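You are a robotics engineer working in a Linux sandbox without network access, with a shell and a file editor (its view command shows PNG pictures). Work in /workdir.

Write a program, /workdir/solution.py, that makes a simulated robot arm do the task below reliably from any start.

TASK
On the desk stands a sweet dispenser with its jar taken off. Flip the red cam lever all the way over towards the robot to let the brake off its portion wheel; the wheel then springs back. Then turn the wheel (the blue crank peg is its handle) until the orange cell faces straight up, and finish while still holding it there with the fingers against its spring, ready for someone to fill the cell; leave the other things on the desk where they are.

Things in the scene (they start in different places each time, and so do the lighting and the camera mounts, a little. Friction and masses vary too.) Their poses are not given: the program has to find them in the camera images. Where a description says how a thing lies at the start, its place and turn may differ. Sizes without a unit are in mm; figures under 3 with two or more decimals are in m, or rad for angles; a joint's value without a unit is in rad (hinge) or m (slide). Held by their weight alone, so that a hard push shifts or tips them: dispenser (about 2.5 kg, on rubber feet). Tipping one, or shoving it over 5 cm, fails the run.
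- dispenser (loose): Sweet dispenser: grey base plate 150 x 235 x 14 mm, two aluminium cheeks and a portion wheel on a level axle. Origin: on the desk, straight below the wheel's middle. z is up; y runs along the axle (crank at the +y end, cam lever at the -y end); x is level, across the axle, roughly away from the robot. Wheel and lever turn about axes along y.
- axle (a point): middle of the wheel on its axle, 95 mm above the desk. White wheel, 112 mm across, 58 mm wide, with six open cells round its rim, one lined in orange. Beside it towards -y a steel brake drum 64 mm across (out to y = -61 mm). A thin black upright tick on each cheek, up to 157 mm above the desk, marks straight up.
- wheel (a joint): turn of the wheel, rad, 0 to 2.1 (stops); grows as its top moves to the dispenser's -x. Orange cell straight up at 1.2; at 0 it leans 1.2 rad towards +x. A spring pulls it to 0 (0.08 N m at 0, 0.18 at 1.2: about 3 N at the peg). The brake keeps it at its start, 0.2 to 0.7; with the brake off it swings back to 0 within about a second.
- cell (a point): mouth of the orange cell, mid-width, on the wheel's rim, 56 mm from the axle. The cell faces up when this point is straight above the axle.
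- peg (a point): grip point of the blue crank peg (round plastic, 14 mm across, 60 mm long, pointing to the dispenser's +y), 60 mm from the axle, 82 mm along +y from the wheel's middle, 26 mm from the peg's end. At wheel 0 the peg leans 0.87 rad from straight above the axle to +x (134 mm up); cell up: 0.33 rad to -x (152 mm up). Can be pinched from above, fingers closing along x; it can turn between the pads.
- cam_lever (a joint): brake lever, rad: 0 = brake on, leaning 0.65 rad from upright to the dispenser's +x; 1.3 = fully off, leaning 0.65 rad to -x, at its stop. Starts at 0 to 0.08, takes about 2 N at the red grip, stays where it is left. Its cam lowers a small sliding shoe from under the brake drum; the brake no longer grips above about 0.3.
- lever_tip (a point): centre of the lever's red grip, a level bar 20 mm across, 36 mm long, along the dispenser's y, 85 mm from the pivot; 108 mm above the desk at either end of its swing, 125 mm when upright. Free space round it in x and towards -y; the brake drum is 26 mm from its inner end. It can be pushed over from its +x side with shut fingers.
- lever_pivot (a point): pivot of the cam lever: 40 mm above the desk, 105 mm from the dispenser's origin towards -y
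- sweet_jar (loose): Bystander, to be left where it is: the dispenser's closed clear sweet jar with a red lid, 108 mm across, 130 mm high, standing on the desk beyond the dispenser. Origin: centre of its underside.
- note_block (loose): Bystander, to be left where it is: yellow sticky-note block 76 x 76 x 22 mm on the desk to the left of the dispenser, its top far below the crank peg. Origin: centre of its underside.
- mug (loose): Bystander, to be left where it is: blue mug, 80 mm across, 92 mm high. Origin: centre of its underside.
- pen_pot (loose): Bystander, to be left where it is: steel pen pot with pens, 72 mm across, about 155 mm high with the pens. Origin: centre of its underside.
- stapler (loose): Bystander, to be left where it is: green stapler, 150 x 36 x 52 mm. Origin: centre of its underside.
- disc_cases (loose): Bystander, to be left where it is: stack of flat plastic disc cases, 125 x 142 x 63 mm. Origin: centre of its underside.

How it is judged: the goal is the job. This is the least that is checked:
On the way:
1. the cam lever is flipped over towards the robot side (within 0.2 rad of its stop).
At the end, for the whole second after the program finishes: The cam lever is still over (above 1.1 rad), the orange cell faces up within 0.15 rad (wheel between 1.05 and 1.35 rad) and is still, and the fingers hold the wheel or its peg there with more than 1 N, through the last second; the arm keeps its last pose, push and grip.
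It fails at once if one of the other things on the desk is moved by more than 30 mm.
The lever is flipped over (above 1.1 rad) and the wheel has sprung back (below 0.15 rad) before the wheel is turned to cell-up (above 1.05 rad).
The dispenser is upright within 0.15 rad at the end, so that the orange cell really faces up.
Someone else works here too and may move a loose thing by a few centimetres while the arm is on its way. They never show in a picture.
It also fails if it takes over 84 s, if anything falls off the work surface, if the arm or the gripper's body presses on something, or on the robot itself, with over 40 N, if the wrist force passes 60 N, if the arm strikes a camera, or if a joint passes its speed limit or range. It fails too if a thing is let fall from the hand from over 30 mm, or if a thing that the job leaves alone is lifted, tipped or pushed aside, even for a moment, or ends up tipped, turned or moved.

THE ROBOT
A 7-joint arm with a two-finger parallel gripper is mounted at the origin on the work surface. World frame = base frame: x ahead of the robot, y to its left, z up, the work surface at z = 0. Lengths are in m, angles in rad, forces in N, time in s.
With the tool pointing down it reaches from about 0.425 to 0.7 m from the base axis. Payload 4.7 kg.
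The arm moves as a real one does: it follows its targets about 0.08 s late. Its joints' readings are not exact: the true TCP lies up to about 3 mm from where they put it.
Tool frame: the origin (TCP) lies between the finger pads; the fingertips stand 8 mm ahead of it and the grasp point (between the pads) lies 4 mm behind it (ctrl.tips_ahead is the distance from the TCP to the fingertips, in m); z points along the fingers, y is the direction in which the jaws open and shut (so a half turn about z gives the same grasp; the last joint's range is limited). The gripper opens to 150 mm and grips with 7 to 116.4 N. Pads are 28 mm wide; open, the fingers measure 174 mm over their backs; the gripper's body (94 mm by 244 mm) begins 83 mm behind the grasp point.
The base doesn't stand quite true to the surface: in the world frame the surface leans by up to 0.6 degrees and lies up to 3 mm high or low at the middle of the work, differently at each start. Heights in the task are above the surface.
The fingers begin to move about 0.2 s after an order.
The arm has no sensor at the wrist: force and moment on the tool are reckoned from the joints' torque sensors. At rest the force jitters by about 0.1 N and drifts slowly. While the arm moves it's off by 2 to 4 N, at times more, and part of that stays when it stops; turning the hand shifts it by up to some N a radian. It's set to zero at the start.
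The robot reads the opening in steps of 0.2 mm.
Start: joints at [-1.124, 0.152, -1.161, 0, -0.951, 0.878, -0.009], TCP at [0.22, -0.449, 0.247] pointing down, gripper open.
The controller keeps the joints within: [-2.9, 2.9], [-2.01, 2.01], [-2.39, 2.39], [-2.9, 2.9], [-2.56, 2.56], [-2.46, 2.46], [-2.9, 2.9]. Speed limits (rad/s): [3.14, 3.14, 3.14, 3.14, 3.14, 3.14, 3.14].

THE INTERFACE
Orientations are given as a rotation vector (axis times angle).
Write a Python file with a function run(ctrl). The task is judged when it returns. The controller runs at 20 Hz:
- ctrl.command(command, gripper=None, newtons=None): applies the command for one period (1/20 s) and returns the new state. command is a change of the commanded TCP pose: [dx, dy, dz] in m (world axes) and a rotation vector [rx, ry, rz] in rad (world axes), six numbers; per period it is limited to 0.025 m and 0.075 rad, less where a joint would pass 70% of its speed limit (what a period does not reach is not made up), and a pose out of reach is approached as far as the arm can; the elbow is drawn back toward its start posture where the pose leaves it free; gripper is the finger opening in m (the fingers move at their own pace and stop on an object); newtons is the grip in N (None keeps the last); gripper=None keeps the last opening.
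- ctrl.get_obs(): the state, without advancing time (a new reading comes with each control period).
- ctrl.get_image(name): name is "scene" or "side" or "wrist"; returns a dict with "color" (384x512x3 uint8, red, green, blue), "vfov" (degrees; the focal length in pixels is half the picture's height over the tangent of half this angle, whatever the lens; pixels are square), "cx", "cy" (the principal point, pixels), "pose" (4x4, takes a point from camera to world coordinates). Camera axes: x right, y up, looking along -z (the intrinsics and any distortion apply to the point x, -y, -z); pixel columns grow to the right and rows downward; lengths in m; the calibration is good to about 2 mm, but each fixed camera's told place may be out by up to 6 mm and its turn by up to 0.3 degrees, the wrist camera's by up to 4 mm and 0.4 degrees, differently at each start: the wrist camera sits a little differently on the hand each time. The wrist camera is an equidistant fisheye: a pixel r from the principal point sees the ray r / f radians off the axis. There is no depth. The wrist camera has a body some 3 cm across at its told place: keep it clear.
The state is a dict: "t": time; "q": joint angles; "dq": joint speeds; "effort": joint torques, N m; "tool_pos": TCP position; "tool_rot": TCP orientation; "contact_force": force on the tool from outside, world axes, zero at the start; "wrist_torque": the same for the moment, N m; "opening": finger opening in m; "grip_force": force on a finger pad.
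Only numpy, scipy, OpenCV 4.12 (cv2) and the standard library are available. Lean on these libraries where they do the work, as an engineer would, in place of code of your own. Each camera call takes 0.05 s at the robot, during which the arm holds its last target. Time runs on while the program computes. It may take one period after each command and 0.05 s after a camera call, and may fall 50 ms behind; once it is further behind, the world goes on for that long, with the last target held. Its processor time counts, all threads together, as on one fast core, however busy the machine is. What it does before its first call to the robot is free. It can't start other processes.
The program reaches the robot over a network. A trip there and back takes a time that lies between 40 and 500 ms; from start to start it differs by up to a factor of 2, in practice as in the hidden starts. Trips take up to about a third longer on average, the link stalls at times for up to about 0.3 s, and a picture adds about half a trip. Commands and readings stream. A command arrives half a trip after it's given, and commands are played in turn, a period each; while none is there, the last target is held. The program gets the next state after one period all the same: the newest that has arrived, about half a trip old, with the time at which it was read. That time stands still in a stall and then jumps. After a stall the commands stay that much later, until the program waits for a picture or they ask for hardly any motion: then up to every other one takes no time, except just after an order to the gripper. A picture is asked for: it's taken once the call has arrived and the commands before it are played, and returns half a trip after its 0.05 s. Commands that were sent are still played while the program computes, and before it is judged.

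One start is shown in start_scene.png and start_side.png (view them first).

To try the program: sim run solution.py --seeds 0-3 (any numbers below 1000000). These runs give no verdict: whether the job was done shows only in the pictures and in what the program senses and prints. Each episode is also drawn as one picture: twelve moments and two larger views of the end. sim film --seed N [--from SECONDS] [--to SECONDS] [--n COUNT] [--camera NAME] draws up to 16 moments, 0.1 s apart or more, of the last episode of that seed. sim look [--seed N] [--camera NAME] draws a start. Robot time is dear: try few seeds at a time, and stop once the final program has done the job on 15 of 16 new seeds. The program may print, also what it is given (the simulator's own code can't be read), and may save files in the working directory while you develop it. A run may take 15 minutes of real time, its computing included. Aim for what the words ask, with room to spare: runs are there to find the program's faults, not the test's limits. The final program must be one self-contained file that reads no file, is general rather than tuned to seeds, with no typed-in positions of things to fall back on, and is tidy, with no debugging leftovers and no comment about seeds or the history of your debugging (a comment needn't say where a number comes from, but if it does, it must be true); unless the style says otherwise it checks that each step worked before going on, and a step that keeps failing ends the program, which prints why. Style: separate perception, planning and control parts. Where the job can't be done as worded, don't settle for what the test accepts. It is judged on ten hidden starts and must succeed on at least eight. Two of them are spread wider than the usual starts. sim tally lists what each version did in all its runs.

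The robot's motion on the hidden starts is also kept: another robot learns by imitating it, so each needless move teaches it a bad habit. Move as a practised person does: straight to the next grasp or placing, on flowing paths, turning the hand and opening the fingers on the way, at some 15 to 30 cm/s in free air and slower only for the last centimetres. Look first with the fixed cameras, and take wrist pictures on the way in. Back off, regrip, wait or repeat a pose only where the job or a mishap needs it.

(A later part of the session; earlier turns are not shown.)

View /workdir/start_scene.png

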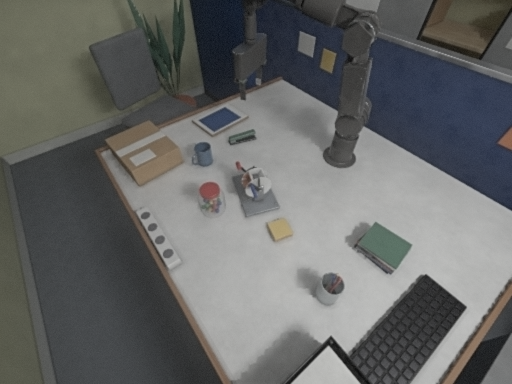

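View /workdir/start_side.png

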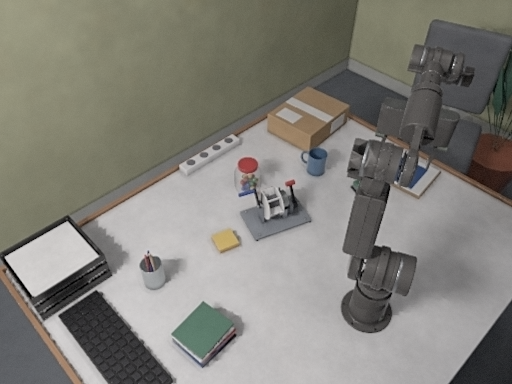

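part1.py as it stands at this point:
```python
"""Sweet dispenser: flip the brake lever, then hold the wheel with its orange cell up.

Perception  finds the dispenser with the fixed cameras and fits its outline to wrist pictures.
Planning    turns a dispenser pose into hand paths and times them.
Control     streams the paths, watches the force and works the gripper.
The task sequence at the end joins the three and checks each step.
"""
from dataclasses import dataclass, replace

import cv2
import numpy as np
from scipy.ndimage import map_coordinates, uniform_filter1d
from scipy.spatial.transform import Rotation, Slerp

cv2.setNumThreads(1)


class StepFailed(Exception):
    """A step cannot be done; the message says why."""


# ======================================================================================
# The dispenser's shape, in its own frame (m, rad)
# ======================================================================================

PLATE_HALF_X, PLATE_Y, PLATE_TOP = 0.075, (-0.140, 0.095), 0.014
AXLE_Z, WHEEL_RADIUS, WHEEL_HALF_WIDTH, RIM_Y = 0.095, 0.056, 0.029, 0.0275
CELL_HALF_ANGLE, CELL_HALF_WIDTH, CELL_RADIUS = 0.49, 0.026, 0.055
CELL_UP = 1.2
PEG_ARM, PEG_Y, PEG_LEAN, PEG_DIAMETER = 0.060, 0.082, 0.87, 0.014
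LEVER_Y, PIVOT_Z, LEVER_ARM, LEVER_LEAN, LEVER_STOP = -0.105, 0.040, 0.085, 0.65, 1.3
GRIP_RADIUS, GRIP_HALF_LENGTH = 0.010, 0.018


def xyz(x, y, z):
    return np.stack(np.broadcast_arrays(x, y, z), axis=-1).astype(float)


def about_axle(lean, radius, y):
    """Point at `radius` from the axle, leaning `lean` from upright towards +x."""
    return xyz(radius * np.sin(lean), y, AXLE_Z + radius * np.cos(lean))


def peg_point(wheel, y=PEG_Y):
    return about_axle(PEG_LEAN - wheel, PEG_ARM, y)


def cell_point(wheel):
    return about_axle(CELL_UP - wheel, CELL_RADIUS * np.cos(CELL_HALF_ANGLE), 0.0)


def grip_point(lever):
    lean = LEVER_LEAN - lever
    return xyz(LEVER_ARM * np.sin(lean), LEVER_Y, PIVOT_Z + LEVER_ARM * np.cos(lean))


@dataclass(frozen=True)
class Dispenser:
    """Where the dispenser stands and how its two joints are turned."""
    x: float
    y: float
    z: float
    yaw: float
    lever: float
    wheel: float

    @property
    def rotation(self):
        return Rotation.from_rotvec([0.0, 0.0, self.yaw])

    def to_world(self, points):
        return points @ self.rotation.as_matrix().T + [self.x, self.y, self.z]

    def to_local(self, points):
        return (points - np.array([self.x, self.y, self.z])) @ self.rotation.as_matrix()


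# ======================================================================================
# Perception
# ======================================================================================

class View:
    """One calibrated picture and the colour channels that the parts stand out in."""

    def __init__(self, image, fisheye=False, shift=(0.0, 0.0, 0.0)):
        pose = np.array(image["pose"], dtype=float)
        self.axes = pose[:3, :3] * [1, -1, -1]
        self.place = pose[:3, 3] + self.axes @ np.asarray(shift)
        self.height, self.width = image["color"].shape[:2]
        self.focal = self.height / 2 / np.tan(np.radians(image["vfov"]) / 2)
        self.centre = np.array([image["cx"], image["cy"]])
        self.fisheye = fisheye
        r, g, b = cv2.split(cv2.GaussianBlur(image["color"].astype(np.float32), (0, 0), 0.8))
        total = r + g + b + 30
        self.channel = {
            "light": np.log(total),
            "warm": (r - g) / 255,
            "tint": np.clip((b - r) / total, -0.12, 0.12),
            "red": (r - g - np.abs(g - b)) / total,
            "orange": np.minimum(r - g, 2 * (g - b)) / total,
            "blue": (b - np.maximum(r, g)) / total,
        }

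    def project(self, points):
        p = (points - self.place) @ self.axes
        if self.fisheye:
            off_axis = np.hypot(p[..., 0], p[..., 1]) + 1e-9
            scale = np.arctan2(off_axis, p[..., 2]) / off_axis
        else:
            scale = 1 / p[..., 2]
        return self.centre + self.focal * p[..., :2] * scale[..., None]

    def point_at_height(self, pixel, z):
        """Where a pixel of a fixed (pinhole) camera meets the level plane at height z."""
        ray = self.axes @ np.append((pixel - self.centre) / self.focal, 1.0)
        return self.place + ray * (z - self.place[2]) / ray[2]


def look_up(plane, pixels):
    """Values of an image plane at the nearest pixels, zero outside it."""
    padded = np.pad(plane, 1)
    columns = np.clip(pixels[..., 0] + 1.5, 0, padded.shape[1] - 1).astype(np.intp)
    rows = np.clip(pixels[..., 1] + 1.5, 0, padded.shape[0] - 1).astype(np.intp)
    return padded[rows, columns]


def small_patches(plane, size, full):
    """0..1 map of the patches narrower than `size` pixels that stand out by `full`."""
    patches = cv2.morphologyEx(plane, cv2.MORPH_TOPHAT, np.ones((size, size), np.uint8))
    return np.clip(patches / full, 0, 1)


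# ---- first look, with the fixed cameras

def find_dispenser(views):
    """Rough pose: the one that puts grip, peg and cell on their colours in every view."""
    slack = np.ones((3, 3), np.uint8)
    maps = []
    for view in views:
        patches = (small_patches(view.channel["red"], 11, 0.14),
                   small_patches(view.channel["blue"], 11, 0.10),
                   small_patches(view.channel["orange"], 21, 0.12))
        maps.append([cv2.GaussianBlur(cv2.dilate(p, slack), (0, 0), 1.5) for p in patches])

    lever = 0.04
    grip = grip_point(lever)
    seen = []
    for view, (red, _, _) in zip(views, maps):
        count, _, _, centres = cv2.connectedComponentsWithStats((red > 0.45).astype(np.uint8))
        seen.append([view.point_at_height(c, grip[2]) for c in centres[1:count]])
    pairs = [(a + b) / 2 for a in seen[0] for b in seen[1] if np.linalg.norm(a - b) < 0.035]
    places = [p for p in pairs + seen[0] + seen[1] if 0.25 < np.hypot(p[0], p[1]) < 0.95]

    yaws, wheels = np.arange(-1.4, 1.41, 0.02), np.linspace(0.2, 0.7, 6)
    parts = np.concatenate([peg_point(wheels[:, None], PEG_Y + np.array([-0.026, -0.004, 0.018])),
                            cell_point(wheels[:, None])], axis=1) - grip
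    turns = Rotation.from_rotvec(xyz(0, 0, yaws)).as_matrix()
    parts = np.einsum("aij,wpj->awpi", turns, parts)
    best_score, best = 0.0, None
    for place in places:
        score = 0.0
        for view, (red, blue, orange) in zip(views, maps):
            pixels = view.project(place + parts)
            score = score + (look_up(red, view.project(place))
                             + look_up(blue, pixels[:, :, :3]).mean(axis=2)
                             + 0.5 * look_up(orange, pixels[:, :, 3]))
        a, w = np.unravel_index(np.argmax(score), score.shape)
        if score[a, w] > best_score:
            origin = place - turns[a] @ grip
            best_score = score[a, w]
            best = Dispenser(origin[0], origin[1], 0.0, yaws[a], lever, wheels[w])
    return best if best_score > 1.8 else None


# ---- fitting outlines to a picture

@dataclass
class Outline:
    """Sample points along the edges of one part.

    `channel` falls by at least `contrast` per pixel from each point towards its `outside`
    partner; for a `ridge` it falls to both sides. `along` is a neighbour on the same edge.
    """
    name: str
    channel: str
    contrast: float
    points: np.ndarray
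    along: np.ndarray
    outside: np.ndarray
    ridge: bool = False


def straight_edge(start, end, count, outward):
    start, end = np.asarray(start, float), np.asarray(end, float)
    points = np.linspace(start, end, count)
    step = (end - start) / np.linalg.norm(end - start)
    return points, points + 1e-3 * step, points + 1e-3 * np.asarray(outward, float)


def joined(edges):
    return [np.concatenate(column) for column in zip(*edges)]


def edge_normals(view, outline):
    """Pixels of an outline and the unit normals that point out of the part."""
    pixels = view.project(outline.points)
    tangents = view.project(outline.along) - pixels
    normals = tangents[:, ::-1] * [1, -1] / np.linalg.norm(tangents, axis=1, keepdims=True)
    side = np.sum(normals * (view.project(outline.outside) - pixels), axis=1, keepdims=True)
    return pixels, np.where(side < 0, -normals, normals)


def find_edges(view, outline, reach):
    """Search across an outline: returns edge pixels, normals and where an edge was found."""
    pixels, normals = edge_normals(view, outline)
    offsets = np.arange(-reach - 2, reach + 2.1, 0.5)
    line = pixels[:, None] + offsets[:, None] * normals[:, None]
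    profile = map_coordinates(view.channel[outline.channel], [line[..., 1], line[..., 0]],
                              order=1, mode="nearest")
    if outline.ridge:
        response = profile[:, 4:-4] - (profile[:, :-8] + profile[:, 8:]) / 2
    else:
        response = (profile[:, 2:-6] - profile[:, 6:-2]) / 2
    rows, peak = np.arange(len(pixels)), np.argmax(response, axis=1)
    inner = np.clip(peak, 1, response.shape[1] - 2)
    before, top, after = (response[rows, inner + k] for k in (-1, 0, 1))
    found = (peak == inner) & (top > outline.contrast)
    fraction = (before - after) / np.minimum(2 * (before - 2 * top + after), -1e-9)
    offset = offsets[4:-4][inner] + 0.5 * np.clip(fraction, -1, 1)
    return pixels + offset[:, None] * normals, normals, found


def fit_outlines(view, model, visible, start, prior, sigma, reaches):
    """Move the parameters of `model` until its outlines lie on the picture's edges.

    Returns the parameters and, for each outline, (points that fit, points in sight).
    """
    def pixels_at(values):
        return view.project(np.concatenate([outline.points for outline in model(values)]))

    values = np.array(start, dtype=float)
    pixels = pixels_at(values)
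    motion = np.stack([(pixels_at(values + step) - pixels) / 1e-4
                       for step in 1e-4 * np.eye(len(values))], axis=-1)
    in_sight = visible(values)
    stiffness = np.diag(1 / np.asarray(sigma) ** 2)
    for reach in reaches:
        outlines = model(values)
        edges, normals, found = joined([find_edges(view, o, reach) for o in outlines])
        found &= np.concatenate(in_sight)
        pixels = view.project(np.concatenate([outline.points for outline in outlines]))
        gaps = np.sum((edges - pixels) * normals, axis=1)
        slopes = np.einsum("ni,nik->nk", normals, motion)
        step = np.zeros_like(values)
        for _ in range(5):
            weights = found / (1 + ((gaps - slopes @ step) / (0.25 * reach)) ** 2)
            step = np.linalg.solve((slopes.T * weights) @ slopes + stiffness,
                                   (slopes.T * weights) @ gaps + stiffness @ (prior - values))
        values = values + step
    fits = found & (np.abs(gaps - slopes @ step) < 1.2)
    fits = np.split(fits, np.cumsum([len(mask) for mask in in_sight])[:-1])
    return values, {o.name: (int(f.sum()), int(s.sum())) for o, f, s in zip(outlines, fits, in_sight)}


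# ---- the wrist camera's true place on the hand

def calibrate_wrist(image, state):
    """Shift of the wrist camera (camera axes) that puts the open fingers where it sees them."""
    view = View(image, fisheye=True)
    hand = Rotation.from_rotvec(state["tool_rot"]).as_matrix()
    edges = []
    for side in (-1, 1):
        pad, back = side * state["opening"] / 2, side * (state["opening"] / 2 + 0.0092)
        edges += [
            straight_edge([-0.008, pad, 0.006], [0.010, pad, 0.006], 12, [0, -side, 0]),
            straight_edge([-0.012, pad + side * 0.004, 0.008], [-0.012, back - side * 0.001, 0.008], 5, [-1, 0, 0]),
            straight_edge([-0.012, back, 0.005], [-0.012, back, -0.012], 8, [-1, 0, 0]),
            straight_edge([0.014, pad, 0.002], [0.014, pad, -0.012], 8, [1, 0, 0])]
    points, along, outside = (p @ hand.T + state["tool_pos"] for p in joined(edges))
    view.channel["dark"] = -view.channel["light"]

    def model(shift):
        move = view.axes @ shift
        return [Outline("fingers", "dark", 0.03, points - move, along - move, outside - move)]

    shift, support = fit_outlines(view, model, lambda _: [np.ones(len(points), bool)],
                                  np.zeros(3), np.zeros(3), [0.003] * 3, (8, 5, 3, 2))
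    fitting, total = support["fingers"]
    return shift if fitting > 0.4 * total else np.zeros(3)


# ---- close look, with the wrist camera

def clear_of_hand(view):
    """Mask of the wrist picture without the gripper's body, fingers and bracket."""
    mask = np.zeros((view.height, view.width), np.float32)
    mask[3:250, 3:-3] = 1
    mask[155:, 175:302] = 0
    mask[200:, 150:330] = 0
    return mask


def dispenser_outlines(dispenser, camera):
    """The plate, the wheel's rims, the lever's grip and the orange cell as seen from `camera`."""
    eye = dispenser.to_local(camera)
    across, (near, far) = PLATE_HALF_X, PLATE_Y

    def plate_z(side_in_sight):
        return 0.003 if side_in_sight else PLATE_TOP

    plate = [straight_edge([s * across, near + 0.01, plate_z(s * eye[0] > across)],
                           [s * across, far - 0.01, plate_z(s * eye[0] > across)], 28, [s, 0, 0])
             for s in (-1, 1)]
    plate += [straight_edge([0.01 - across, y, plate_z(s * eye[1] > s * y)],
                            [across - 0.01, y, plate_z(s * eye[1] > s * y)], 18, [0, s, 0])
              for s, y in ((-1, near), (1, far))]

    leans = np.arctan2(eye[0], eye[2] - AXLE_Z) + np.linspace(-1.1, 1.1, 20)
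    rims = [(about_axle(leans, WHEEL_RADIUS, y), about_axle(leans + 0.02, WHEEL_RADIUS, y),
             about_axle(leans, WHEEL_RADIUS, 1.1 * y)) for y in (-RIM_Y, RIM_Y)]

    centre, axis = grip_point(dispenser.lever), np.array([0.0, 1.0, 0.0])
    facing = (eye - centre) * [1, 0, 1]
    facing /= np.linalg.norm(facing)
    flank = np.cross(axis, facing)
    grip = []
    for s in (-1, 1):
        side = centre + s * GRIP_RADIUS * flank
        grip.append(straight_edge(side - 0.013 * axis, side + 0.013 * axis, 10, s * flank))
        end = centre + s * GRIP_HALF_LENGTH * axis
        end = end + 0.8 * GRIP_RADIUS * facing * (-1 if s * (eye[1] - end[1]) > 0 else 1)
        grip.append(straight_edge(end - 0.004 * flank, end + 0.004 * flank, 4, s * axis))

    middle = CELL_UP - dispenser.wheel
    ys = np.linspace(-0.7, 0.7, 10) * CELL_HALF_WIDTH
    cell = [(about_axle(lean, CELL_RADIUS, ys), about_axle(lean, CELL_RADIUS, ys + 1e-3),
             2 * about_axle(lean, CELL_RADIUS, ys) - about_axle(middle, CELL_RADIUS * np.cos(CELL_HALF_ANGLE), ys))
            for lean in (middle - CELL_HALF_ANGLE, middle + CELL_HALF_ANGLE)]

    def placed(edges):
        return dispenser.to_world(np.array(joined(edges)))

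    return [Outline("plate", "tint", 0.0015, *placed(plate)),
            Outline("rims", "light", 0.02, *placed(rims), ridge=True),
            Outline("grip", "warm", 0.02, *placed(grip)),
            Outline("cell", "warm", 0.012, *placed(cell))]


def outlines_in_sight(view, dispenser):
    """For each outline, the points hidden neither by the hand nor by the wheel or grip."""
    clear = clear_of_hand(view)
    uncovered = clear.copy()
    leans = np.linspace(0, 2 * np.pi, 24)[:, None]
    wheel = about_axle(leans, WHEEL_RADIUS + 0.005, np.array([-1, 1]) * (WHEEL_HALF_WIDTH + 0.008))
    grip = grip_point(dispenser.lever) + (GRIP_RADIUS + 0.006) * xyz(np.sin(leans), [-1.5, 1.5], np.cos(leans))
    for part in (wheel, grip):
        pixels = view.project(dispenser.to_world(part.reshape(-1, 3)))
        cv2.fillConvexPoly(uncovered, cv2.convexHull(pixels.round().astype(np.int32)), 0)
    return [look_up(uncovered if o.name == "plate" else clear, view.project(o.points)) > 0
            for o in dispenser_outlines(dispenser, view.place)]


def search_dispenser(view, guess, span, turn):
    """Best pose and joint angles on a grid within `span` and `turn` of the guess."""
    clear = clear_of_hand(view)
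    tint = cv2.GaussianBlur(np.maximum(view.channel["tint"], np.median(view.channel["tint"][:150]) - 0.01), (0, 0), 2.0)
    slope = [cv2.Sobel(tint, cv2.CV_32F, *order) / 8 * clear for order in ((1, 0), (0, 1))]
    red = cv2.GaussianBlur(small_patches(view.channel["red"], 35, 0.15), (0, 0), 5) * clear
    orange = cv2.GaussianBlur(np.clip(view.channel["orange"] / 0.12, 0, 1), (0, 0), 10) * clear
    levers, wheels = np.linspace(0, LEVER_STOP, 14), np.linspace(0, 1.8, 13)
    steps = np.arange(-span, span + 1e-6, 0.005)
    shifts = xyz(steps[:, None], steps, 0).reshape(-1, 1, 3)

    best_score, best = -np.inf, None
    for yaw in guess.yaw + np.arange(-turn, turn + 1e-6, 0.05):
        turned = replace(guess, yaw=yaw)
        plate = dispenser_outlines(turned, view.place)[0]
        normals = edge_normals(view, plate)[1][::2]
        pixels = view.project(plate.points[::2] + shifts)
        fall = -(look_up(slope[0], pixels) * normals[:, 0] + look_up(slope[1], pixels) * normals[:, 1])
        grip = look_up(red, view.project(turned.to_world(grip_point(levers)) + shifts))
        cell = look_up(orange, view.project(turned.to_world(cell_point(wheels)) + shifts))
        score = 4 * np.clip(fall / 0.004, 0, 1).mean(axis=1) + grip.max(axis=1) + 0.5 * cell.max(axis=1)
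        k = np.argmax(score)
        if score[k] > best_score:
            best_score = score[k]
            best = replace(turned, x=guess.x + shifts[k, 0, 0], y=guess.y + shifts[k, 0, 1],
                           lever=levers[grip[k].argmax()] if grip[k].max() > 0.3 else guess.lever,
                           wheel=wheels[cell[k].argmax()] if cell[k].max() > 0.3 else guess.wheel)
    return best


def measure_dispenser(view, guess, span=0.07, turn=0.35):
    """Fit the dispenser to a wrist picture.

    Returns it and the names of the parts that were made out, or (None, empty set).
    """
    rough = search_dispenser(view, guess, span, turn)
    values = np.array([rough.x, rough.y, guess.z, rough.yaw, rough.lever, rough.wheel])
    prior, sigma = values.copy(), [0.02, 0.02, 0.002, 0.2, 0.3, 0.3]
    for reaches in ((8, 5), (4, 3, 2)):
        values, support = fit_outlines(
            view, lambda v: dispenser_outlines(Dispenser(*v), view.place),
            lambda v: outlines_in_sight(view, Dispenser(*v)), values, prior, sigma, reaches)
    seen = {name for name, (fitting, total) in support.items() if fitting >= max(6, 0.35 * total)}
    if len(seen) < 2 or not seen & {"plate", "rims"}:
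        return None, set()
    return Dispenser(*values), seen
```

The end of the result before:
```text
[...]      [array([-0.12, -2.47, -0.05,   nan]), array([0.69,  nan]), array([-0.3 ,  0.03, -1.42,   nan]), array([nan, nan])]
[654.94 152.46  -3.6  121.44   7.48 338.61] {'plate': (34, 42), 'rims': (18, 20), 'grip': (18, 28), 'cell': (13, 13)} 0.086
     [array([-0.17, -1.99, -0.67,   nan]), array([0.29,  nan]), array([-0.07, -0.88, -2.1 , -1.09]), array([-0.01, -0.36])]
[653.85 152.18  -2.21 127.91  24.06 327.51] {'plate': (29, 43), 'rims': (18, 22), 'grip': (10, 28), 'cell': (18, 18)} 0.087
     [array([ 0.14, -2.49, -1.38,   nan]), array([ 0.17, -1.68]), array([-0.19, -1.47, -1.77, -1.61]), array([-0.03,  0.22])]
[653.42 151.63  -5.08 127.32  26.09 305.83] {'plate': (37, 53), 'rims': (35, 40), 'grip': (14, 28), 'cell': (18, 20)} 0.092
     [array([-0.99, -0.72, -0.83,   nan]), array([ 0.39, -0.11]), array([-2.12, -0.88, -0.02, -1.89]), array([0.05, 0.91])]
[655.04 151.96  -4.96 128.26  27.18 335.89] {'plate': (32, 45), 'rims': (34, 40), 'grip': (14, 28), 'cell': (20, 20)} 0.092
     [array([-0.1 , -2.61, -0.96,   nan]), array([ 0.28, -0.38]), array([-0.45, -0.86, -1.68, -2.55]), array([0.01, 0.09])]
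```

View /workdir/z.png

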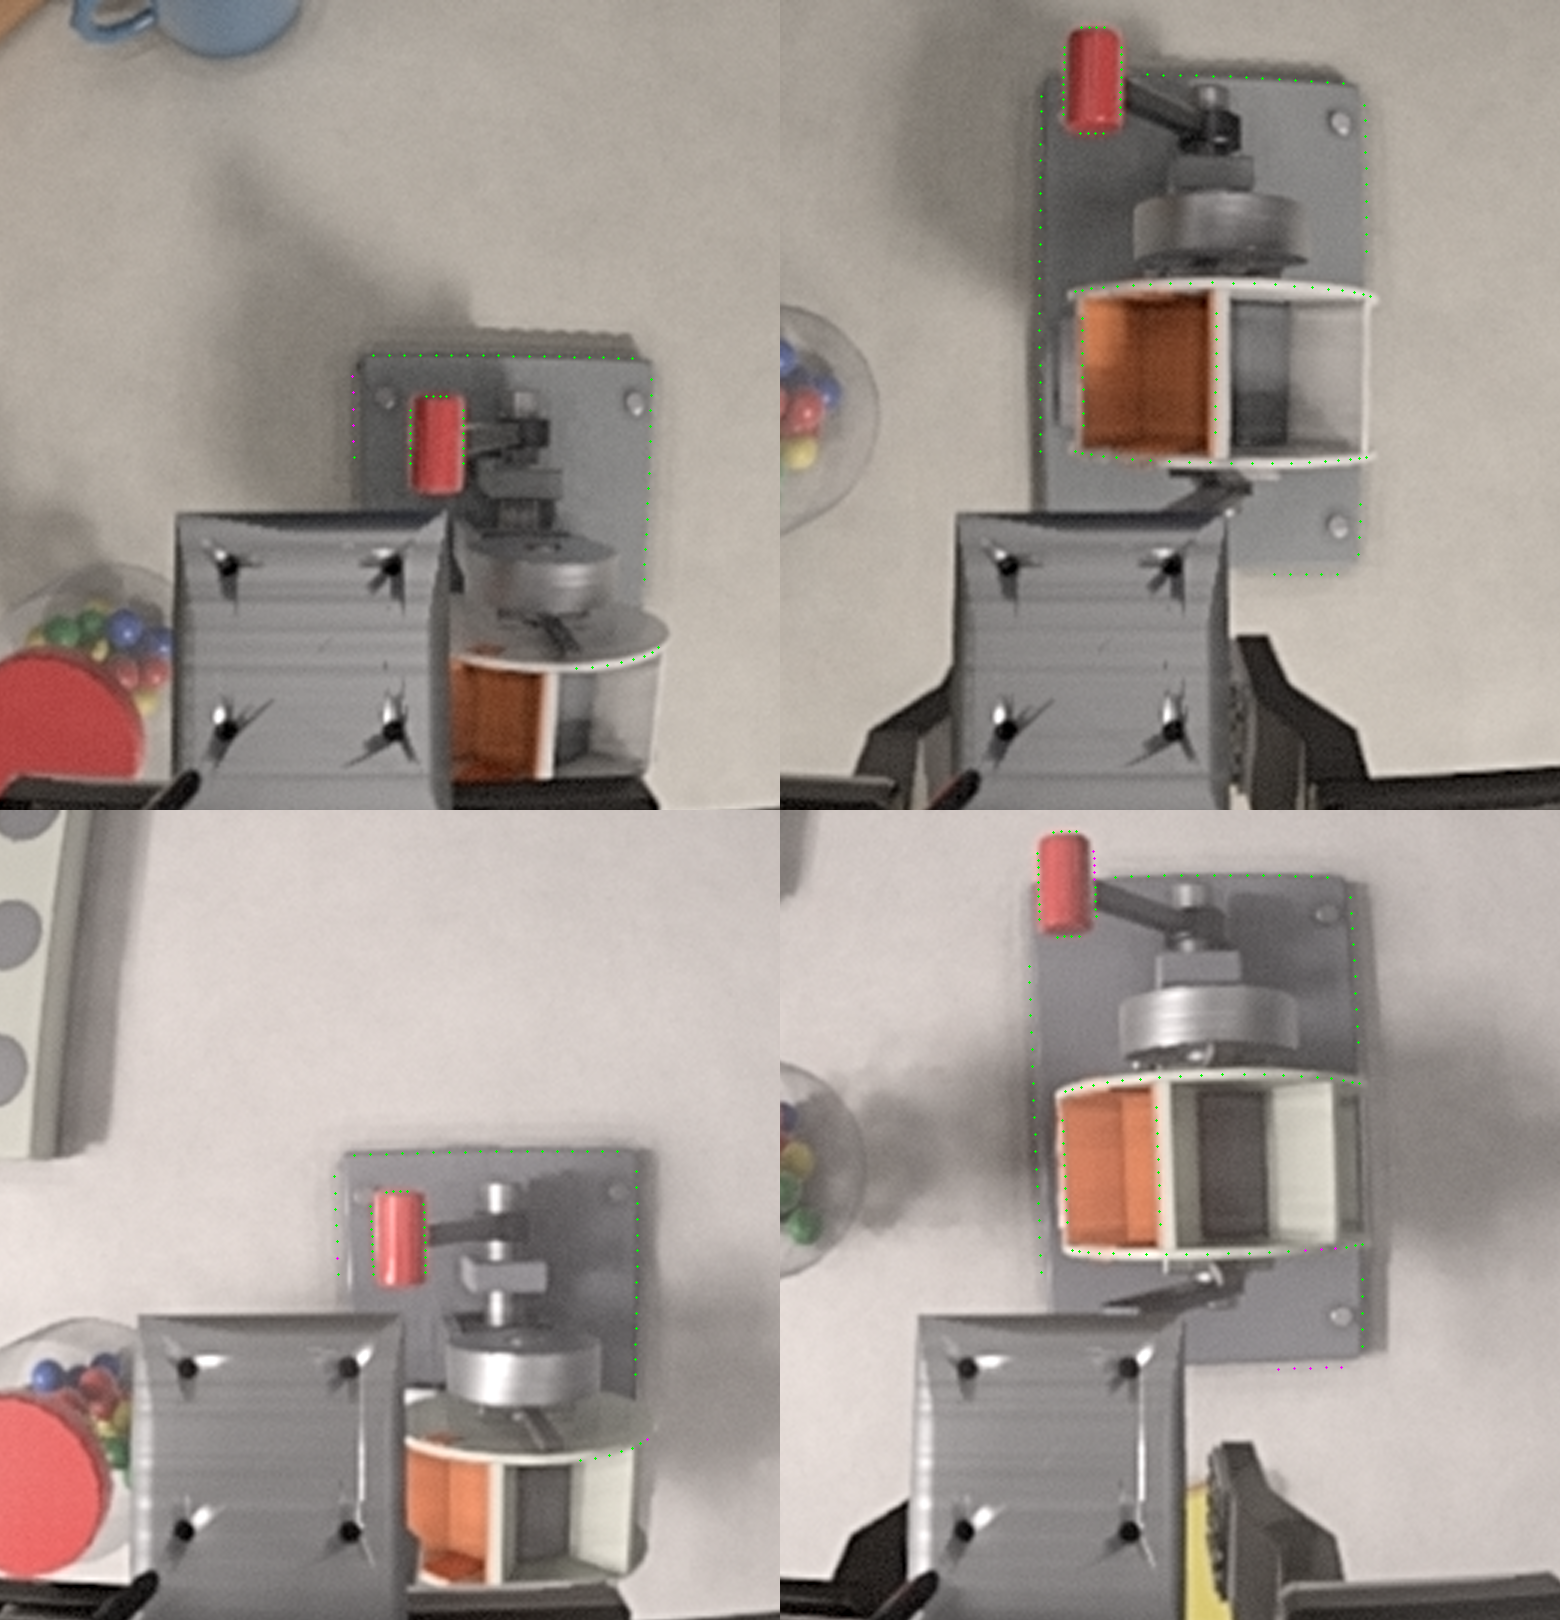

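```bash
cd /workdir; cat > b.py <<'E'
import part1 as S,pickle,glob,time,numpy as np,cv2,viz,warnings
from scipy.optimize import least_squares
np.set_printoptions(precision=2,suppress=True,linewidth=200)
for f in sorted(glob.glob('data/v_*')):
    d=pickle.load(open(f,'rb'));g=S.find_dispenser([S.View(d['scene']),S.View(d['side'])])
    sh=S.calibrate_wrist(d['wrist'],d['obs']);sh[2]=0
    V=[S.View(im,True,sh) for im,s in d['pics'][1:]];f0=V[0].focal
    S.PLATE_HALF_X=.075;S.PLATE_Y=(-.14,.095);S.GRIP_RADIUS=.01;S.GRIP_HALF_LENGTH=.018;S.CELL_HALF_ANGLE=.49;S.RIM_Y=.0275
    m,_=S.measure_dispenser(V[3],g)
    x=np.r_[list(vars(m).values()),.075,-.14,.095,.01,.018,.49,.0275]
    def mod(x,v):
        S.PLATE_HALF_X=x[6];S.PLATE_Y=(x[7],x[8]);S.GRIP_RADIUS=x[9];S.GRIP_HALF_LENGTH=x[10];S.CELL_HALF_ANGLE=x[11];S.RIM_Y=x[12]
        return S.dispenser_outlines(S.Dispenser(*x[:6]),v.place)
    for reach in (4,3,3):
        E=[]
        for v in V:
            O=mod(x,v);e,n,ok=S.joined([S.find_edges(v,o,reach) for o in O]);ok&=np.concatenate(S.outlines_in_sight(v,S.Dispenser(*x[:6])));E.append((e,n,ok))
        res=lambda x:np.concatenate([np.sum((e-v.project(np.concatenate([o.points for o in mod(x,v)])))*n,1)[ok] for v,(e,n,ok) in zip(V,E)])
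        r=least_squares(res,x,loss='cauchy',f_scale=.5,x_scale=1e-3);x=r.x
    print(x*1e3,np.median(np.abs(r.fun)))
for f in sorted(glob.glob('data/s_*')):
    d=pickle.load(open(f,'rb'));P=np.array(d['wrist']['pose']);o=dict(d['obs']);
    from scipy.spatial.transform import Rotation as Rot
    o['tool_pos']=o['tool_pos']+[0,0,.0005]
    print(S.calibrate_wrist(d['wrist'],o)*1e3)
E
OMP_NUM_THREADS=1 python3 b.py
```

```text
[ 547.76  -26.7     2.78 -449.24   76.07  541.97   73.46 -140.05   91.81    9.09   17.39  515.14   27.39] 0.2697030099373314
[ 653.85  151.03   -1.83  126.35   16.    327.49   73.6  -138.33   89.66    8.79   16.75  475.21   27.34] 0.3140196939236768
[ 2.97 -0.64  2.68]
[-0.54 -1.21  3.58]
[-0.06 -1.05  1.04]
[0.65 0.48 3.42]
```

```bash
cd /workdir; python3 - <<'E'
s=open('part1.py').read()
s=s.replace("PLATE_HALF_X, PLATE_Y, PLATE_TOP = 0.075, (-0.140, 0.095), 0.014","PLATE_HALF_X, PLATE_Y, PLATE_TOP = 0.0735, (-0.139, 0.091), 0.014  # outline as it shows in colour")
s=s.replace("GRIP_RADIUS, GRIP_HALF_LENGTH = 0.010, 0.018\n","GRIP_RADIUS, GRIP_HALF_LENGTH = 0.010, 0.018\n")
s=s.replace("side = centre + s * GRIP_RADIUS * flank","side = centre + s * (GRIP_RADIUS - 0.001) * flank")
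s=s.replace("end = centre + s * GRIP_HALF_LENGTH * axis","end = centre + s * (GRIP_HALF_LENGTH - 0.001) * axis")
s=s.replace("[-0.008, pad, 0.006], [0.010, pad, 0.006]","[-0.008, pad, 0.003], [0.010, pad, 0.003]")
s=s.replace("[-0.012, pad + side * 0.004, 0.008], [-0.012, back - side * 0.001, 0.008]","[-0.012, pad + side * 0.004, 0.006], [-0.012, back - side * 0.001, 0.006]")
s=s.replace("    mask[155:, 175:302] = 0\n    mask[200:, 150:330] = 0\n","    mask[155:, 175:300] = 0\n").replace("body, fingers and bracket","body and bracket")
s+='''

# ======================================================================================
# Planning
# ======================================================================================

PERIOD = 0.05
FREE_SPEED, NEAR_SPEED, PUSH_SPEED, TOUCH_SPEED = 0.28, 0.15, 0.11, 0.05
ACCELERATION, TURN_RATE = 0.7, 1.0

SHOULDER_Z, HAND_LENGTH = 0.241, 0.354      # shoulder's height; last pitch joint to TCP
MAX_STRETCH, MIN_WRIST_RADIUS = 0.795, 0.42  # the arm is straight at a stretch of 0.829
TIPS_AHEAD, FINGER_BACK = 0.008, 0.010      # from the TCP to the tips and to a shut finger's back
CLEAR_Z = 0.185                             # TCP height that clears all of the dispenser
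PEG_OPENING, PEG_NEWTONS = 0.050, 8.0

# Fingers down, jaws along the dispenser's x, wrist camera on its -y side.
HAND_DOWN = Rotation.from_matrix([[0, 1, 0], [1, 0, 0], [0, 0, -1]])


@dataclass
class Waypoint:
    """A point to pass, the speed on the way to it and how widely the corner there is cut."""
    point: np.ndarray
    speed: float
    blend: float = 0.0
    opening: float = None   # ordered on passing this point


@dataclass
class Move:
    """Waypoints that are passed without stopping. The hand turns on the way to `turn_by`."""
    waypoints: list
    rotation: Rotation
    turn_by: int = 0
    turn_from: int = None


def hand_tilt(dispenser, points):
    """Least tilt of the hand, fingers towards +x, that keeps local `points` in easy reach."""
    tilts = np.arange(-0.35, 0.5, 0.01)
    wrists = dispenser.to_world(np.array(points)[:, None] + HAND_LENGTH * xyz(-np.sin(tilts), 0, np.cos(tilts)))
    radius = np.hypot(wrists[..., 0], wrists[..., 1])
    excess = np.maximum(np.hypot(radius, wrists[..., 2] - SHOULDER_Z) - MAX_STRETCH, MIN_WRIST_RADIUS - radius)
    return tilts[np.argmin(100 * np.maximum(excess, 0).max(axis=0) + np.abs(tilts))]


def hand_frame(dispenser, tilt):
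    """The hand's orientation, and its jaw (+x side) and finger directions in the dispenser's frame."""
    local = Rotation.from_rotvec([0.0, -tilt, 0.0]) * HAND_DOWN
    _, jaw, fingers = local.as_matrix().T
    return dispenser.rotation * local, jaw, fingers


def lever_frame(dispenser):
    start, end = grip_point(0.0), grip_point(LEVER_STOP)
    return hand_frame(dispenser, hand_tilt(dispenser, [start + [0.045, 0.03, 0.12], end + [0.02, 0, 0]]))


def peg_frame(dispenser):
    return hand_frame(dispenser, hand_tilt(dispenser, [peg_point(0.0) + [0, 0, 0.085], peg_point(CELL_UP)]))


def lever_lookout(dispenser):
    """Above and behind the grip, where the wrist camera sees it beside the bracket."""
    rotation, jaw, fingers = lever_frame(dispenser)
    point = grip_point(0.0) + 0.06 * jaw - 0.12 * fingers + [0, 0.03, 0]
    return Move([Waypoint(dispenser.to_world(point), FREE_SPEED)], rotation)


def peg_lookout(dispenser):
    """Above the peg, where the wrist camera sees wheel and lever together."""
    rotation, _, fingers = peg_frame(dispenser)
    point = peg_point(0.0) - 0.085 * fingers + [-0.005, -0.010, 0]
    return Move([Waypoint(dispenser.to_world(point), FREE_SPEED)], rotation)


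def lever_push(dispenser):
    """Down behind the grip and along its arc, ending just past the stop."""
    rotation, jaw, fingers = lever_frame(dispenser)
    angles = np.linspace(np.clip(dispenser.lever, 0, 1.15), LEVER_STOP + 0.03, 14)
    # The tips reach less far down towards the end, where the lever's stem leans under them.
    depths = np.interp(angles, [0.5, LEVER_STOP], [0.011, 0.005])
    arc = grip_point(angles) + (GRIP_RADIUS + FINGER_BACK) * jaw + (depths[:, None] - TIPS_AHEAD) * fingers
    waypoints = [Waypoint(dispenser.to_world(arc[0] + 0.016 * jaw - 0.04 * fingers), FREE_SPEED, 0.03),
                 Waypoint(dispenser.to_world(arc[0] + 0.014 * jaw), NEAR_SPEED, 0.010)]
    speeds = np.interp(angles, [angles[0], angles[0] + 0.1, 1.15 + 0.11, angles[-1]],
                       [1.5 * TOUCH_SPEED, PUSH_SPEED, PUSH_SPEED, TOUCH_SPEED])
    waypoints += [Waypoint(dispenser.to_world(p), v, 0.004) for p, v in zip(arc, speeds)]
    return Move(waypoints, rotation)


def lever_to_peg(dispenser, start):
    """Up off the grip and over the wheel, opening the fingers once they are above the grip."""
    here = dispenser.to_local(start)
    lookout = peg_lookout(dispenser)
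    lift = [Waypoint(dispenser.to_world(here + [0.010, 0, 0.025]), NEAR_SPEED, 0.012, PEG_OPENING),
            Waypoint(dispenser.to_world(xyz(here[0] + 0.018, here[1], CLEAR_Z + 0.012)), FREE_SPEED, 0.05)]
    return Move(lift + lookout.waypoints, lookout.rotation, turn_by=2, turn_from=0)


def pinch_points(dispenser, wheels):
    """TCP places that put the peg, at these wheel angles, in the middle of the pads."""
    _, _, fingers = peg_frame(dispenser)
    return dispenser.to_world(peg_point(wheels) + 0.004 * fingers)


def peg_approach(dispenser):
    rotation = peg_frame(dispenser)[0]
    pinch, back = pinch_points(dispenser, 0.0), -rotation.as_matrix()[:, 2]
    return Move([Waypoint(pinch + 0.04 * back, FREE_SPEED, 0.02), Waypoint(pinch + 0.012 * back, NEAR_SPEED),
                 Waypoint(pinch, 1.5 * TOUCH_SPEED)], rotation)


def wheel_turn(dispenser, start, rotation):
    """Carry the pinched peg from where it is now along its arc until the cell faces up."""
    arc = pinch_points(dispenser, np.linspace(dispenser.wheel, CELL_UP, 13))
    return Move([Waypoint(start + p - arc[0], PUSH_SPEED, 0.003) for p in arc[1:]], rotation)


def straight_up(dispenser, start, rotation):
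    top = xyz(start[0], start[1], max(start[2] + 0.01, dispenser.z + CLEAR_Z + 0.02))
    return Move([Waypoint(top, NEAR_SPEED)], rotation)


def rounded_path(start, waypoints):
    """Closely spaced points along a move, their speed limits and the index of each waypoint."""
    corners = [start] + [w.point for w in waypoints]
    points, limits, marks = [start], [waypoints[0].speed], []
    for k, waypoint in enumerate(waypoints):
        before, corner = corners[k], corners[k + 1]
        entry, curve = corner, []
        if k + 1 < len(waypoints):
            legs = [before - corner, corners[k + 2] - corner]
            entry, leave = (corner + leg * min(0.5, waypoint.blend / (np.linalg.norm(leg) + 1e-9)) for leg in legs)
            u = np.linspace(0, 1, 13)[1:, None]
            curve = list((1 - u) ** 2 * entry + 2 * u * (1 - u) * corner + u ** 2 * leave)
        count = 3 + int(np.linalg.norm(entry - points[-1]) / 0.002)
        stretch = list(np.linspace(points[-1], entry, count)[1:]) + curve
        marks.append(len(points) + len(stretch) - 1 - len(curve) // 2)
        points += stretch
        limits += [waypoint.speed] * len(stretch)
    return np.array(points), np.array(limits), marks


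def trajectory(start, rotation, move):
    """One (position, rotation, opening order) per control period, from rest to rest."""
    points, speed, marks = rounded_path(start, move.waypoints)
    steps = np.linalg.norm(np.diff(points, axis=0), axis=1) + 1e-9
    distance = np.append(0, np.cumsum(steps))
    turn_span = [0 if move.turn_from is None else marks[move.turn_from], marks[move.turn_by]]
    angle = (move.rotation * rotation.inv()).magnitude()
    turning = slice(turn_span[0], turn_span[1] + 1)
    speed[turning] = np.minimum(speed[turning], TURN_RATE * max(np.ptp(distance[turning]), 1e-3) / (angle + 1e-6))
    speed[[0, -1]] = 0
    for k in range(len(steps)):
        speed[k + 1] = min(speed[k + 1], np.sqrt(speed[k] ** 2 + 2 * ACCELERATION * steps[k]))
    for k in reversed(range(len(steps))):
        speed[k] = min(speed[k], np.sqrt(speed[k + 1] ** 2 + 2 * ACCELERATION * steps[k]))
    times = np.append(0, np.cumsum(2 * steps / (speed[1:] + speed[:-1])))

    ticks = np.arange(0, times[-1] + 2 * PERIOD, PERIOD)
    along = uniform_filter1d(np.interp(ticks, times, distance), 3, mode="nearest")
    positions = np.stack([np.interp(along, distance, axis) for axis in points.T], axis=1)
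    turned = uniform_filter1d(np.interp(along, distance[turn_span], [0, 1]), 3, mode="nearest")
    turned[-1] = 1
    rotations = Slerp([0, 1], Rotation.concatenate([rotation, move.rotation]))(np.clip(turned, 0, 1))
    orders = {int(np.searchsorted(ticks, times[mark])): waypoint.opening
              for mark, waypoint in zip(marks, move.waypoints) if waypoint.opening is not None}
    return [(positions[k], rotations[k], orders.get(k)) for k in range(len(ticks))]


# ======================================================================================
# Control
# ======================================================================================

START_RADIUS, START_Z = 0.5, 0.247   # the commanded start pose; the arm sags a little below it
FORCE_LIMIT = 16.0


class Arm:
    """Streams moves to the controller and keeps track of the commanded pose."""

    def __init__(self, ctrl):
        self.ctrl = ctrl
        state = ctrl.get_obs()
        x, y, _ = state["tool_pos"]
        self.position = xyz(*(np.array([x, y]) * START_RADIUS / np.hypot(x, y)), START_Z)
        heading = (Rotation.from_rotvec(state["tool_rot"]) * HAND_DOWN.inv()).as_rotvec()[2]
        self.rotation = Rotation.from_rotvec([0, 0, heading]) * HAND_DOWN

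    def follow(self, move, opening=None, guarded=True):
        """Play a move. Returns False, having stopped, if the hand meets a hard resistance."""
        resting = self.ctrl.get_obs()["contact_force"]
        pushes = [0.0] * 3
        for position, rotation, order in trajectory(self.position, self.rotation, move):
            change = np.append(position - self.position, (rotation * self.rotation.inv()).as_rotvec())
            state = self.ctrl.command(change, gripper=order if opening is None else opening)
            self.position, self.rotation, opening = position, rotation, None
            pushes = pushes[1:] + [np.linalg.norm(state["contact_force"] - resting)]
            if guarded and min(pushes) > FORCE_LIMIT:
                return False
        return True

    def hold(self, seconds):
        for _ in range(round(seconds / PERIOD)):
            self.ctrl.command(np.zeros(6))

    def set_fingers(self, opening, done, newtons=None):
        """Order an opening and wait until `done(state)`; False if that does not come about."""
        state = self.ctrl.command(np.zeros(6), gripper=opening, newtons=newtons)
        for _ in range(round(2.5 / PERIOD)):
            if done(state):
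                return True
            state = self.ctrl.command(np.zeros(6))
        return False

    def pinch_peg(self):
        self.set_fingers(0.0, lambda state: holds_peg(state) or state["opening"] < 0.008, PEG_NEWTONS)
        return holds_peg(self.ctrl.get_obs())

    def release(self):
        if not self.set_fingers(PEG_OPENING, lambda state: state["opening"] > PEG_OPENING - 0.005):
            raise StepFailed("the fingers do not open")

    def resynchronise(self):
        """At rest: take the measured pose as the commanded one if the two have parted."""
        if np.linalg.norm(self.ctrl.get_obs()["tool_pos"] - self.position) > 0.015:
            self.hold(0.8)
            state = self.ctrl.get_obs()
            if np.linalg.norm(state["tool_pos"] - self.position) > 0.005:
                self.position = np.array(state["tool_pos"])
                self.rotation = Rotation.from_rotvec(state["tool_rot"])


def holds_peg(state):
    return abs(state["opening"] - PEG_DIAMETER) < 0.004 and state["grip_force"] > 0.4 * PEG_NEWTONS


# ======================================================================================
# The task
# ======================================================================================

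TRIES = 3
LEVER_OVER, WHEEL_BACK, WHEEL_TOLERANCE = 1.2, 0.12, 0.05


class Job:
    def __init__(self, ctrl):
        self.ctrl = ctrl
        self.dispenser = self.first_look()
        self.camera_shift = calibrate_wrist(ctrl.get_image("wrist"), ctrl.get_obs())
        self.arm = Arm(ctrl)

    def first_look(self):
        for _ in range(TRIES):
            dispenser = find_dispenser([View(self.ctrl.get_image(name)) for name in ("scene", "side")])
            if dispenser is not None:
                return dispenser
        raise StepFailed("the fixed cameras do not show the dispenser")

    def look(self, parts, **search):
        """Update the dispenser from a wrist picture; True if all of `parts` were made out."""
        view = View(self.ctrl.get_image("wrist"), fisheye=True, shift=self.camera_shift)
        dispenser, seen = measure_dispenser(view, self.dispenser, **search)
        if dispenser is not None:
            self.dispenser = dispenser
        return parts <= seen

    def look_from(self, lookout, parts):
        """Look from where the hand is; if `parts` do not show, shift to `lookout` and look again."""
        for _ in range(TRIES):
            before = self.dispenser
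            found = self.look(parts)
            self.arm.resynchronise()
            if found:
                return
            if self.dispenser is before:
                self.dispenser = replace(self.first_look(), lever=before.lever, wheel=before.wheel)
            self.travel(lookout(self.dispenser))
        raise StepFailed("the wrist camera does not show the dispenser's " + " and ".join(sorted(parts)))

    def travel(self, move, opening=None):
        if not self.arm.follow(move, opening):
            raise StepFailed("the hand met something in free air")

    def withdraw(self):
        self.arm.follow(straight_up(self.dispenser, self.arm.position, self.arm.rotation), guarded=False)

    def flip_lever(self):
        """Ends above the peg with the fingers open and the lever seen to be over."""
        for _ in range(TRIES):
            self.travel(lever_lookout(self.dispenser), opening=0.0)
            self.look_from(lever_lookout, {"plate", "grip"})
            if self.arm.follow(lever_push(self.dispenser)):
                self.arm.hold(0.1)
                self.arm.follow(lever_to_peg(self.dispenser, self.arm.position), guarded=False)
            else:
                self.withdraw()
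                self.travel(peg_lookout(self.dispenser), opening=PEG_OPENING)
            self.dispenser = replace(self.dispenser, lever=LEVER_STOP, wheel=0.0)
            self.look_from(peg_lookout, {"grip", "cell"})
            if self.dispenser.lever > LEVER_OVER:
                return
            print(f"The lever is only at {self.dispenser.lever:.2f} rad.")
        raise StepFailed("the lever does not go over")

    def await_spring_back(self):
        for _ in range(TRIES):
            if self.dispenser.wheel < WHEEL_BACK:
                return
            self.arm.hold(0.5)
            self.look_from(peg_lookout, {"cell"})
        if self.dispenser.wheel >= WHEEL_BACK:
            raise StepFailed("the wheel does not spring back")

    def pinch_and_turn(self):
        """One try from above the peg; True once the cell is seen to face up, peg in hand."""
        arm = self.arm
        if not (arm.follow(peg_approach(self.dispenser)) and arm.pinch_peg()):
            return False
        self.dispenser = replace(self.dispenser, wheel=0.0)
        for _ in range(TRIES + 1):
            if not arm.follow(wheel_turn(self.dispenser, arm.position, arm.rotation)):
                return False
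            arm.hold(0.4)
            self.dispenser = replace(self.dispenser, wheel=CELL_UP)
            if not any(self.look({"cell"}, span=0.03, turn=0.1) for _ in range(TRIES)):
                raise StepFailed("the orange cell cannot be checked; the peg is left in the hand")
            if not holds_peg(self.ctrl.get_obs()):
                return False
            if abs(self.dispenser.wheel - CELL_UP) < WHEEL_TOLERANCE:
                return True
        raise StepFailed(f"the wheel stays at {self.dispenser.wheel:.2f} rad; the peg is left in the hand")

    def hold_cell_up(self):
        for _ in range(TRIES):
            self.await_spring_back()
            if self.pinch_and_turn():
                return
            print("The peg is not in the hand.")
            self.arm.release()
            self.withdraw()
            self.travel(peg_lookout(self.dispenser))
            self.look_from(peg_lookout, {"cell"})
        raise StepFailed("the peg cannot be pinched and turned")


def run(ctrl):
    try:
        job = Job(ctrl)
        job.flip_lever()
        lever = job.dispenser.lever
        job.hold_cell_up()
        print(f"Done: lever at {lever:.2f} rad, wheel held at {job.dispenser.wheel:.2f} rad.")
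    except StepFailed as failure:
        print(f"Stopped: {failure}.")
'''
open('solution.py','w').write(s)
E
cat > rec.py <<'E'

import pickle as _pk, time as _tm
_run=run; _md=measure_dispenser; _fo=fit_outlines; _cw=calibrate_wrist; _fd=find_dispenser; _ai=Arm.__init__
_D={'log':[],'pics':[],'meas':[]}
def _s(d): return None if d is None else np.round(np.array(list(vars(d).values()))*1e3,1).tolist()
def fit_outlines(*a):
    r=_fo(*a);_D['sup']=r[1];return r
def measure_dispenser(v,g,**k):
    r=_md(v,g,**k);print('meas',round(_D['pics'][-1][2]['t'],2),_s(r[0]),list(_D['sup'].values()));_D['meas'].append((len(_D['pics'])-1,vars(g),r[0] and vars(r[0]),k));return r
def calibrate_wrist(*a):
    r=_cw(*a);_D['shift']=r;print('shift',np.round(r*1e3,1),_D['sup']);return r
def find_dispenser(v):
    r=_fd(v);print('coarse',_s(r));return r
def _init(self,c):
    _ai(self,c);_D['p0']=self.position.copy();_D['r0']=self.rotation.as_rotvec()
Arm.__init__=_init
class _P:
    def __init__(s,c): s.c=c;s.tips_ahead=c.tips_ahead
    def get_obs(s): return s.c.get_obs()
    def get_image(s,n):
        im=s.c.get_image(n);_D['pics'].append((n,im,s.c.get_obs(),len(_D['log'])));return im
    def command(s,c,gripper=None,newtons=None):
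        st=s.c.command(c,gripper=gripper,newtons=newtons);_D['log'].append((np.array(c),gripper,st));return st
def run(ctrl):
    try:
        _run(_P(ctrl));st=ctrl.get_obs()
        print('end err',np.round(1e3*(st['tool_pos']-_D['p0']-sum(l[0][:3] for l in _D['log'])),1),'F',np.round(st['contact_force'],1),st['opening'],round(st['grip_force'],1))
    finally:
        g=_D['meas'][0][1] if _D['meas'] else {'x':0,'y':0}
        _pk.dump(_D,open(f"/workdir/data/r_{int(_tm.time())%100000}_{int(g['x']*1e3)}_{int(g['y']*1e3)}.pkl",'wb'))
E
cat > dry.py <<'E'
import solution as S,numpy as np,time
from scipy.spatial.transform import Rotation as R
np.set_printoptions(precision=3,suppress=True,linewidth=200)
for d in (S.Dispenser(.55,0,0,-.4,.04,0),S.Dispenser(.70,.15,0,.1,.04,0),S.Dispenser(.44,0,0,.5,.04,0),S.Dispenser(.55,0,0,0,1.19,0)):
    p=np.array([.22,-.449,.247]);r=R.from_rotvec([0,0,.46])*S.HAND_DOWN
    for f in (lambda:S.lever_lookout(d),lambda:S.lever_push(d),lambda:S.lever_to_peg(d,p),lambda:S.peg_approach(d),lambda:S.wheel_turn(d,p,r)):
        t=time.time();m=f();T=S.trajectory(p,r,m);t=time.time()-t;P=np.array([p]+[x[0] for x in T]);v=np.diff(P,axis=0)/.05
        print(len(T)*.05,'v',np.linalg.norm(v,axis=1).max().round(3),'a',(np.linalg.norm(np.diff(v,axis=0),axis=1).max()/.05).round(2),d.to_local(P[-1]),np.linalg.norm(P[-1]-m.waypoints[-1].point).round(5),'tilt',np.arccos(-m.rotation.as_matrix()[2,2].clip(-1,1)).round(2),round(t,3));p,r=T[-1][:2]
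    print()
E
python3 dry.py
```

```text
2.4000000000000004 v 0.28 a 0.76 [ 0.111 -0.075  0.228] 0.0 tilt 0.0 0.002
2.15 v 0.269 a 1.72 [-0.033 -0.105  0.109] 0.0 tilt 0.0 0.002
1.55 v 0.28 a 2.2 [0.041 0.072 0.219] 0.0 tilt 0.0 0.001
0.9 v 0.211 a 0.75 [0.046 0.082 0.13 ] 0.0 tilt 0.0 0.001
0.9500000000000001 v 0.11 a 0.61 [-0.019  0.082  0.148] 0.0 tilt 0.0 0.001

3.3000000000000003 v 0.28 a 0.76 [ 0.08  -0.075  0.239] 0.0 tilt 0.25 0.001
2.15 v 0.268 a 1.74 [-0.035 -0.105  0.114] 0.0 tilt 0.25 0.002
1.5 v 0.28 a 2.13 [0.028 0.072 0.218] 0.0 tilt 0.15 0.001
0.9 v 0.212 a 0.75 [0.046 0.082 0.13 ] 0.0 tilt 0.15 0.001
0.9500000000000001 v 0.11 a 0.61 [-0.019  0.082  0.148] 0.0 tilt 0.15 0.001

2.5500000000000003 v 0.28 a 0.75 [ 0.111 -0.075  0.228] 0.0 tilt 0.0 0.001
2.15 v 0.269 a 1.72 [-0.033 -0.105  0.109] 0.0 tilt 0.0 0.002
1.55 v 0.28 a 2.2 [0.049 0.072 0.218] 0.0 tilt 0.1 0.001
0.9 v 0.211 a 0.75 [0.045 0.082 0.13 ] 0.0 tilt 0.1 0.001
0.9500000000000001 v 0.11 a 0.61 [-0.02   0.082  0.148] 0.0 tilt 0.1 0.001

2.6 v 0.28 a 0.75 [ 0.111 -0.075  0.228] 0.0 tilt 0.0 0.001
1.4000000000000001 v 0.28 a 1.57 [-0.033 -0.105  0.109] 0.0 tilt 0.0 0.002
1.55 v 0.28 a 2.2 [0.041 0.072 0.219] 0.0 tilt 0.0 0.001
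0.9 v 0.211 a 0.75 [0.046 0.082 0.13 ] 0.0 tilt 0.0 0.001
0.9500000000000001 v 0.11 a 0.61 [-0.019  0.082  0.148] 0.0 tilt 0.0 0.001
```

```bash
cd /workdir; python3 - <<'E'
s=open('solution.py').read()
s=s.replace("    speed[[0, -1]] = 0\n","""    headings = np.diff(points, axis=0) / steps[:, None]
    curvature = 2 * np.linalg.norm(np.diff(headings, axis=0), axis=1) / np.maximum(steps[1:] + steps[:-1], 0.002)
    speed[1:-1] = np.minimum(speed[1:-1], np.sqrt(CORNERING / (curvature + 1e-6)))
    speed[[0, -1]] = 0
""").replace("ACCELERATION, TURN_RATE = 0.7, 1.0","ACCELERATION, CORNERING, TURN_RATE = 0.7, 0.9, 1.0")
open('solution.py','w').write(s)
E
python3 dry.py | head -6; cat solution.py rec.py > dev.py; sim run dev.py --seeds 0-1
```

```text
2.4000000000000004 v 0.28 a 0.76 [ 0.111 -0.075  0.228] 0.0 tilt 0.0 0.002
2.15 v 0.269 a 1.1 [-0.033 -0.105  0.109] 0.0 tilt 0.0 0.002
1.6 v 0.28 a 1.06 [0.041 0.072 0.219] 0.0 tilt 0.0 0.001
1.0 v 0.208 a 0.75 [0.046 0.082 0.13 ] 0.0 tilt 0.0 0.001
1.55 v 0.056 a 0.49 [-0.019  0.082  0.148] 0.0 tilt 0.0 0.001

seed 0: ran (15.66 s, 0.2 s of it while the program computed)
  peaks (forces smoothed over 0.04 s; joint_speed as a share of its limit): {'wrist_N': 14.0, 'joint_speed': 0.36}
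  printed:
    coarse [539.8, -30.7, 0.0, -480.0, 40.0, 600.0]
    shift [-1.6 -1.1  3. ] {'fingers': (48, 66)}
    meas 3.87 [548.3, -26.6, 1.8, -426.7, 110.6, 600.0] [(28, 36), (8, 8), (18, 18), (0, 0)]
    meas 8.92 [549.3, -26.4, 0.7, -456.3, 1300.5, 3.2] [(53, 54), (31, 35), (28, 28), (20, 20)]
    meas 13.12 [552.7, -16.1, 0.6, -452.1, 1286.8, 1147.7] [(21, 35), (12, 22), (4, 12), (18, 18)]
    meas 14.23 [555.3, -12.3, 0.5, -459.0, 1286.5, 1199.9] [(25, 38), (4, 23), (4, 15), (16, 16)]
    Done: lever at 1.30 rad, wheel held at 1.20 rad.
    end err [-0.6 -2.4  1.7] F [ 6.8 -3.8  9.3] 0.013838 8.0
seed 1: ran (16.32 s, 0.2 s of it while the program computed)
  peaks (forces smoothed over 0.04 s; joint_speed as a share of its limit): {'wrist_N': 11.48, 'joint_speed': 0.29}
  printed:
    coarse [649.8, 149.1, 0.0, 160.0, 40.0, 200.0]
    shift [ 3.  -0.6 -0.4] {'fingers': (60, 66)}
    meas 4.5 [652.7, 150.9, -0.1, 137.1, 21.7, 305.8] [(38, 38), (14, 18), (21, 22), (2, 2)]
    meas 8.86 [653.7, 151.5, -1.7, 130.2, 1282.6, -33.6] [(52, 54), (39, 40), (24, 28), (14, 20)]
    meas 12.85 [651.2, 162.1, -3.7, 135.7, 1285.5, 1200.0] [(33, 49), (8, 22), (4, 12), (0, 20)]
    meas 13.18 [651.7, 162.3, -2.2, 132.1, 1286.7, 1111.7] [(27, 47), (7, 22), (4, 12), (17, 20)]
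    meas 14.27 [651.6, 161.9, -3.2, 130.1, 1277.1, 1350.0] [(33, 45), (13, 23), (4, 12), (0, 20)]
    meas 14.61 [651.4, 161.8, -3.9, 133.4, 1279.5, 1350.0] [(32, 45), (12, 23), (4, 12), (0, 20)]
    meas 14.93 [651.3, 161.7, -4.4, 134.3, 1279.9, 1350.0] [(32, 46), (10, 23), (4, 12), (0, 20)]
    Stopped: the orange cell cannot be checked; the peg is left in the hand.
    end err [3.  0.9 3. ] F [4.6 2.6 8. ] 0.013838 8.0
seed 0 drawn, picture: /workdir/pics/film_8_0.png
seed 1 drawn, picture: /workdir/pics/film_8_1.png
2 run
```

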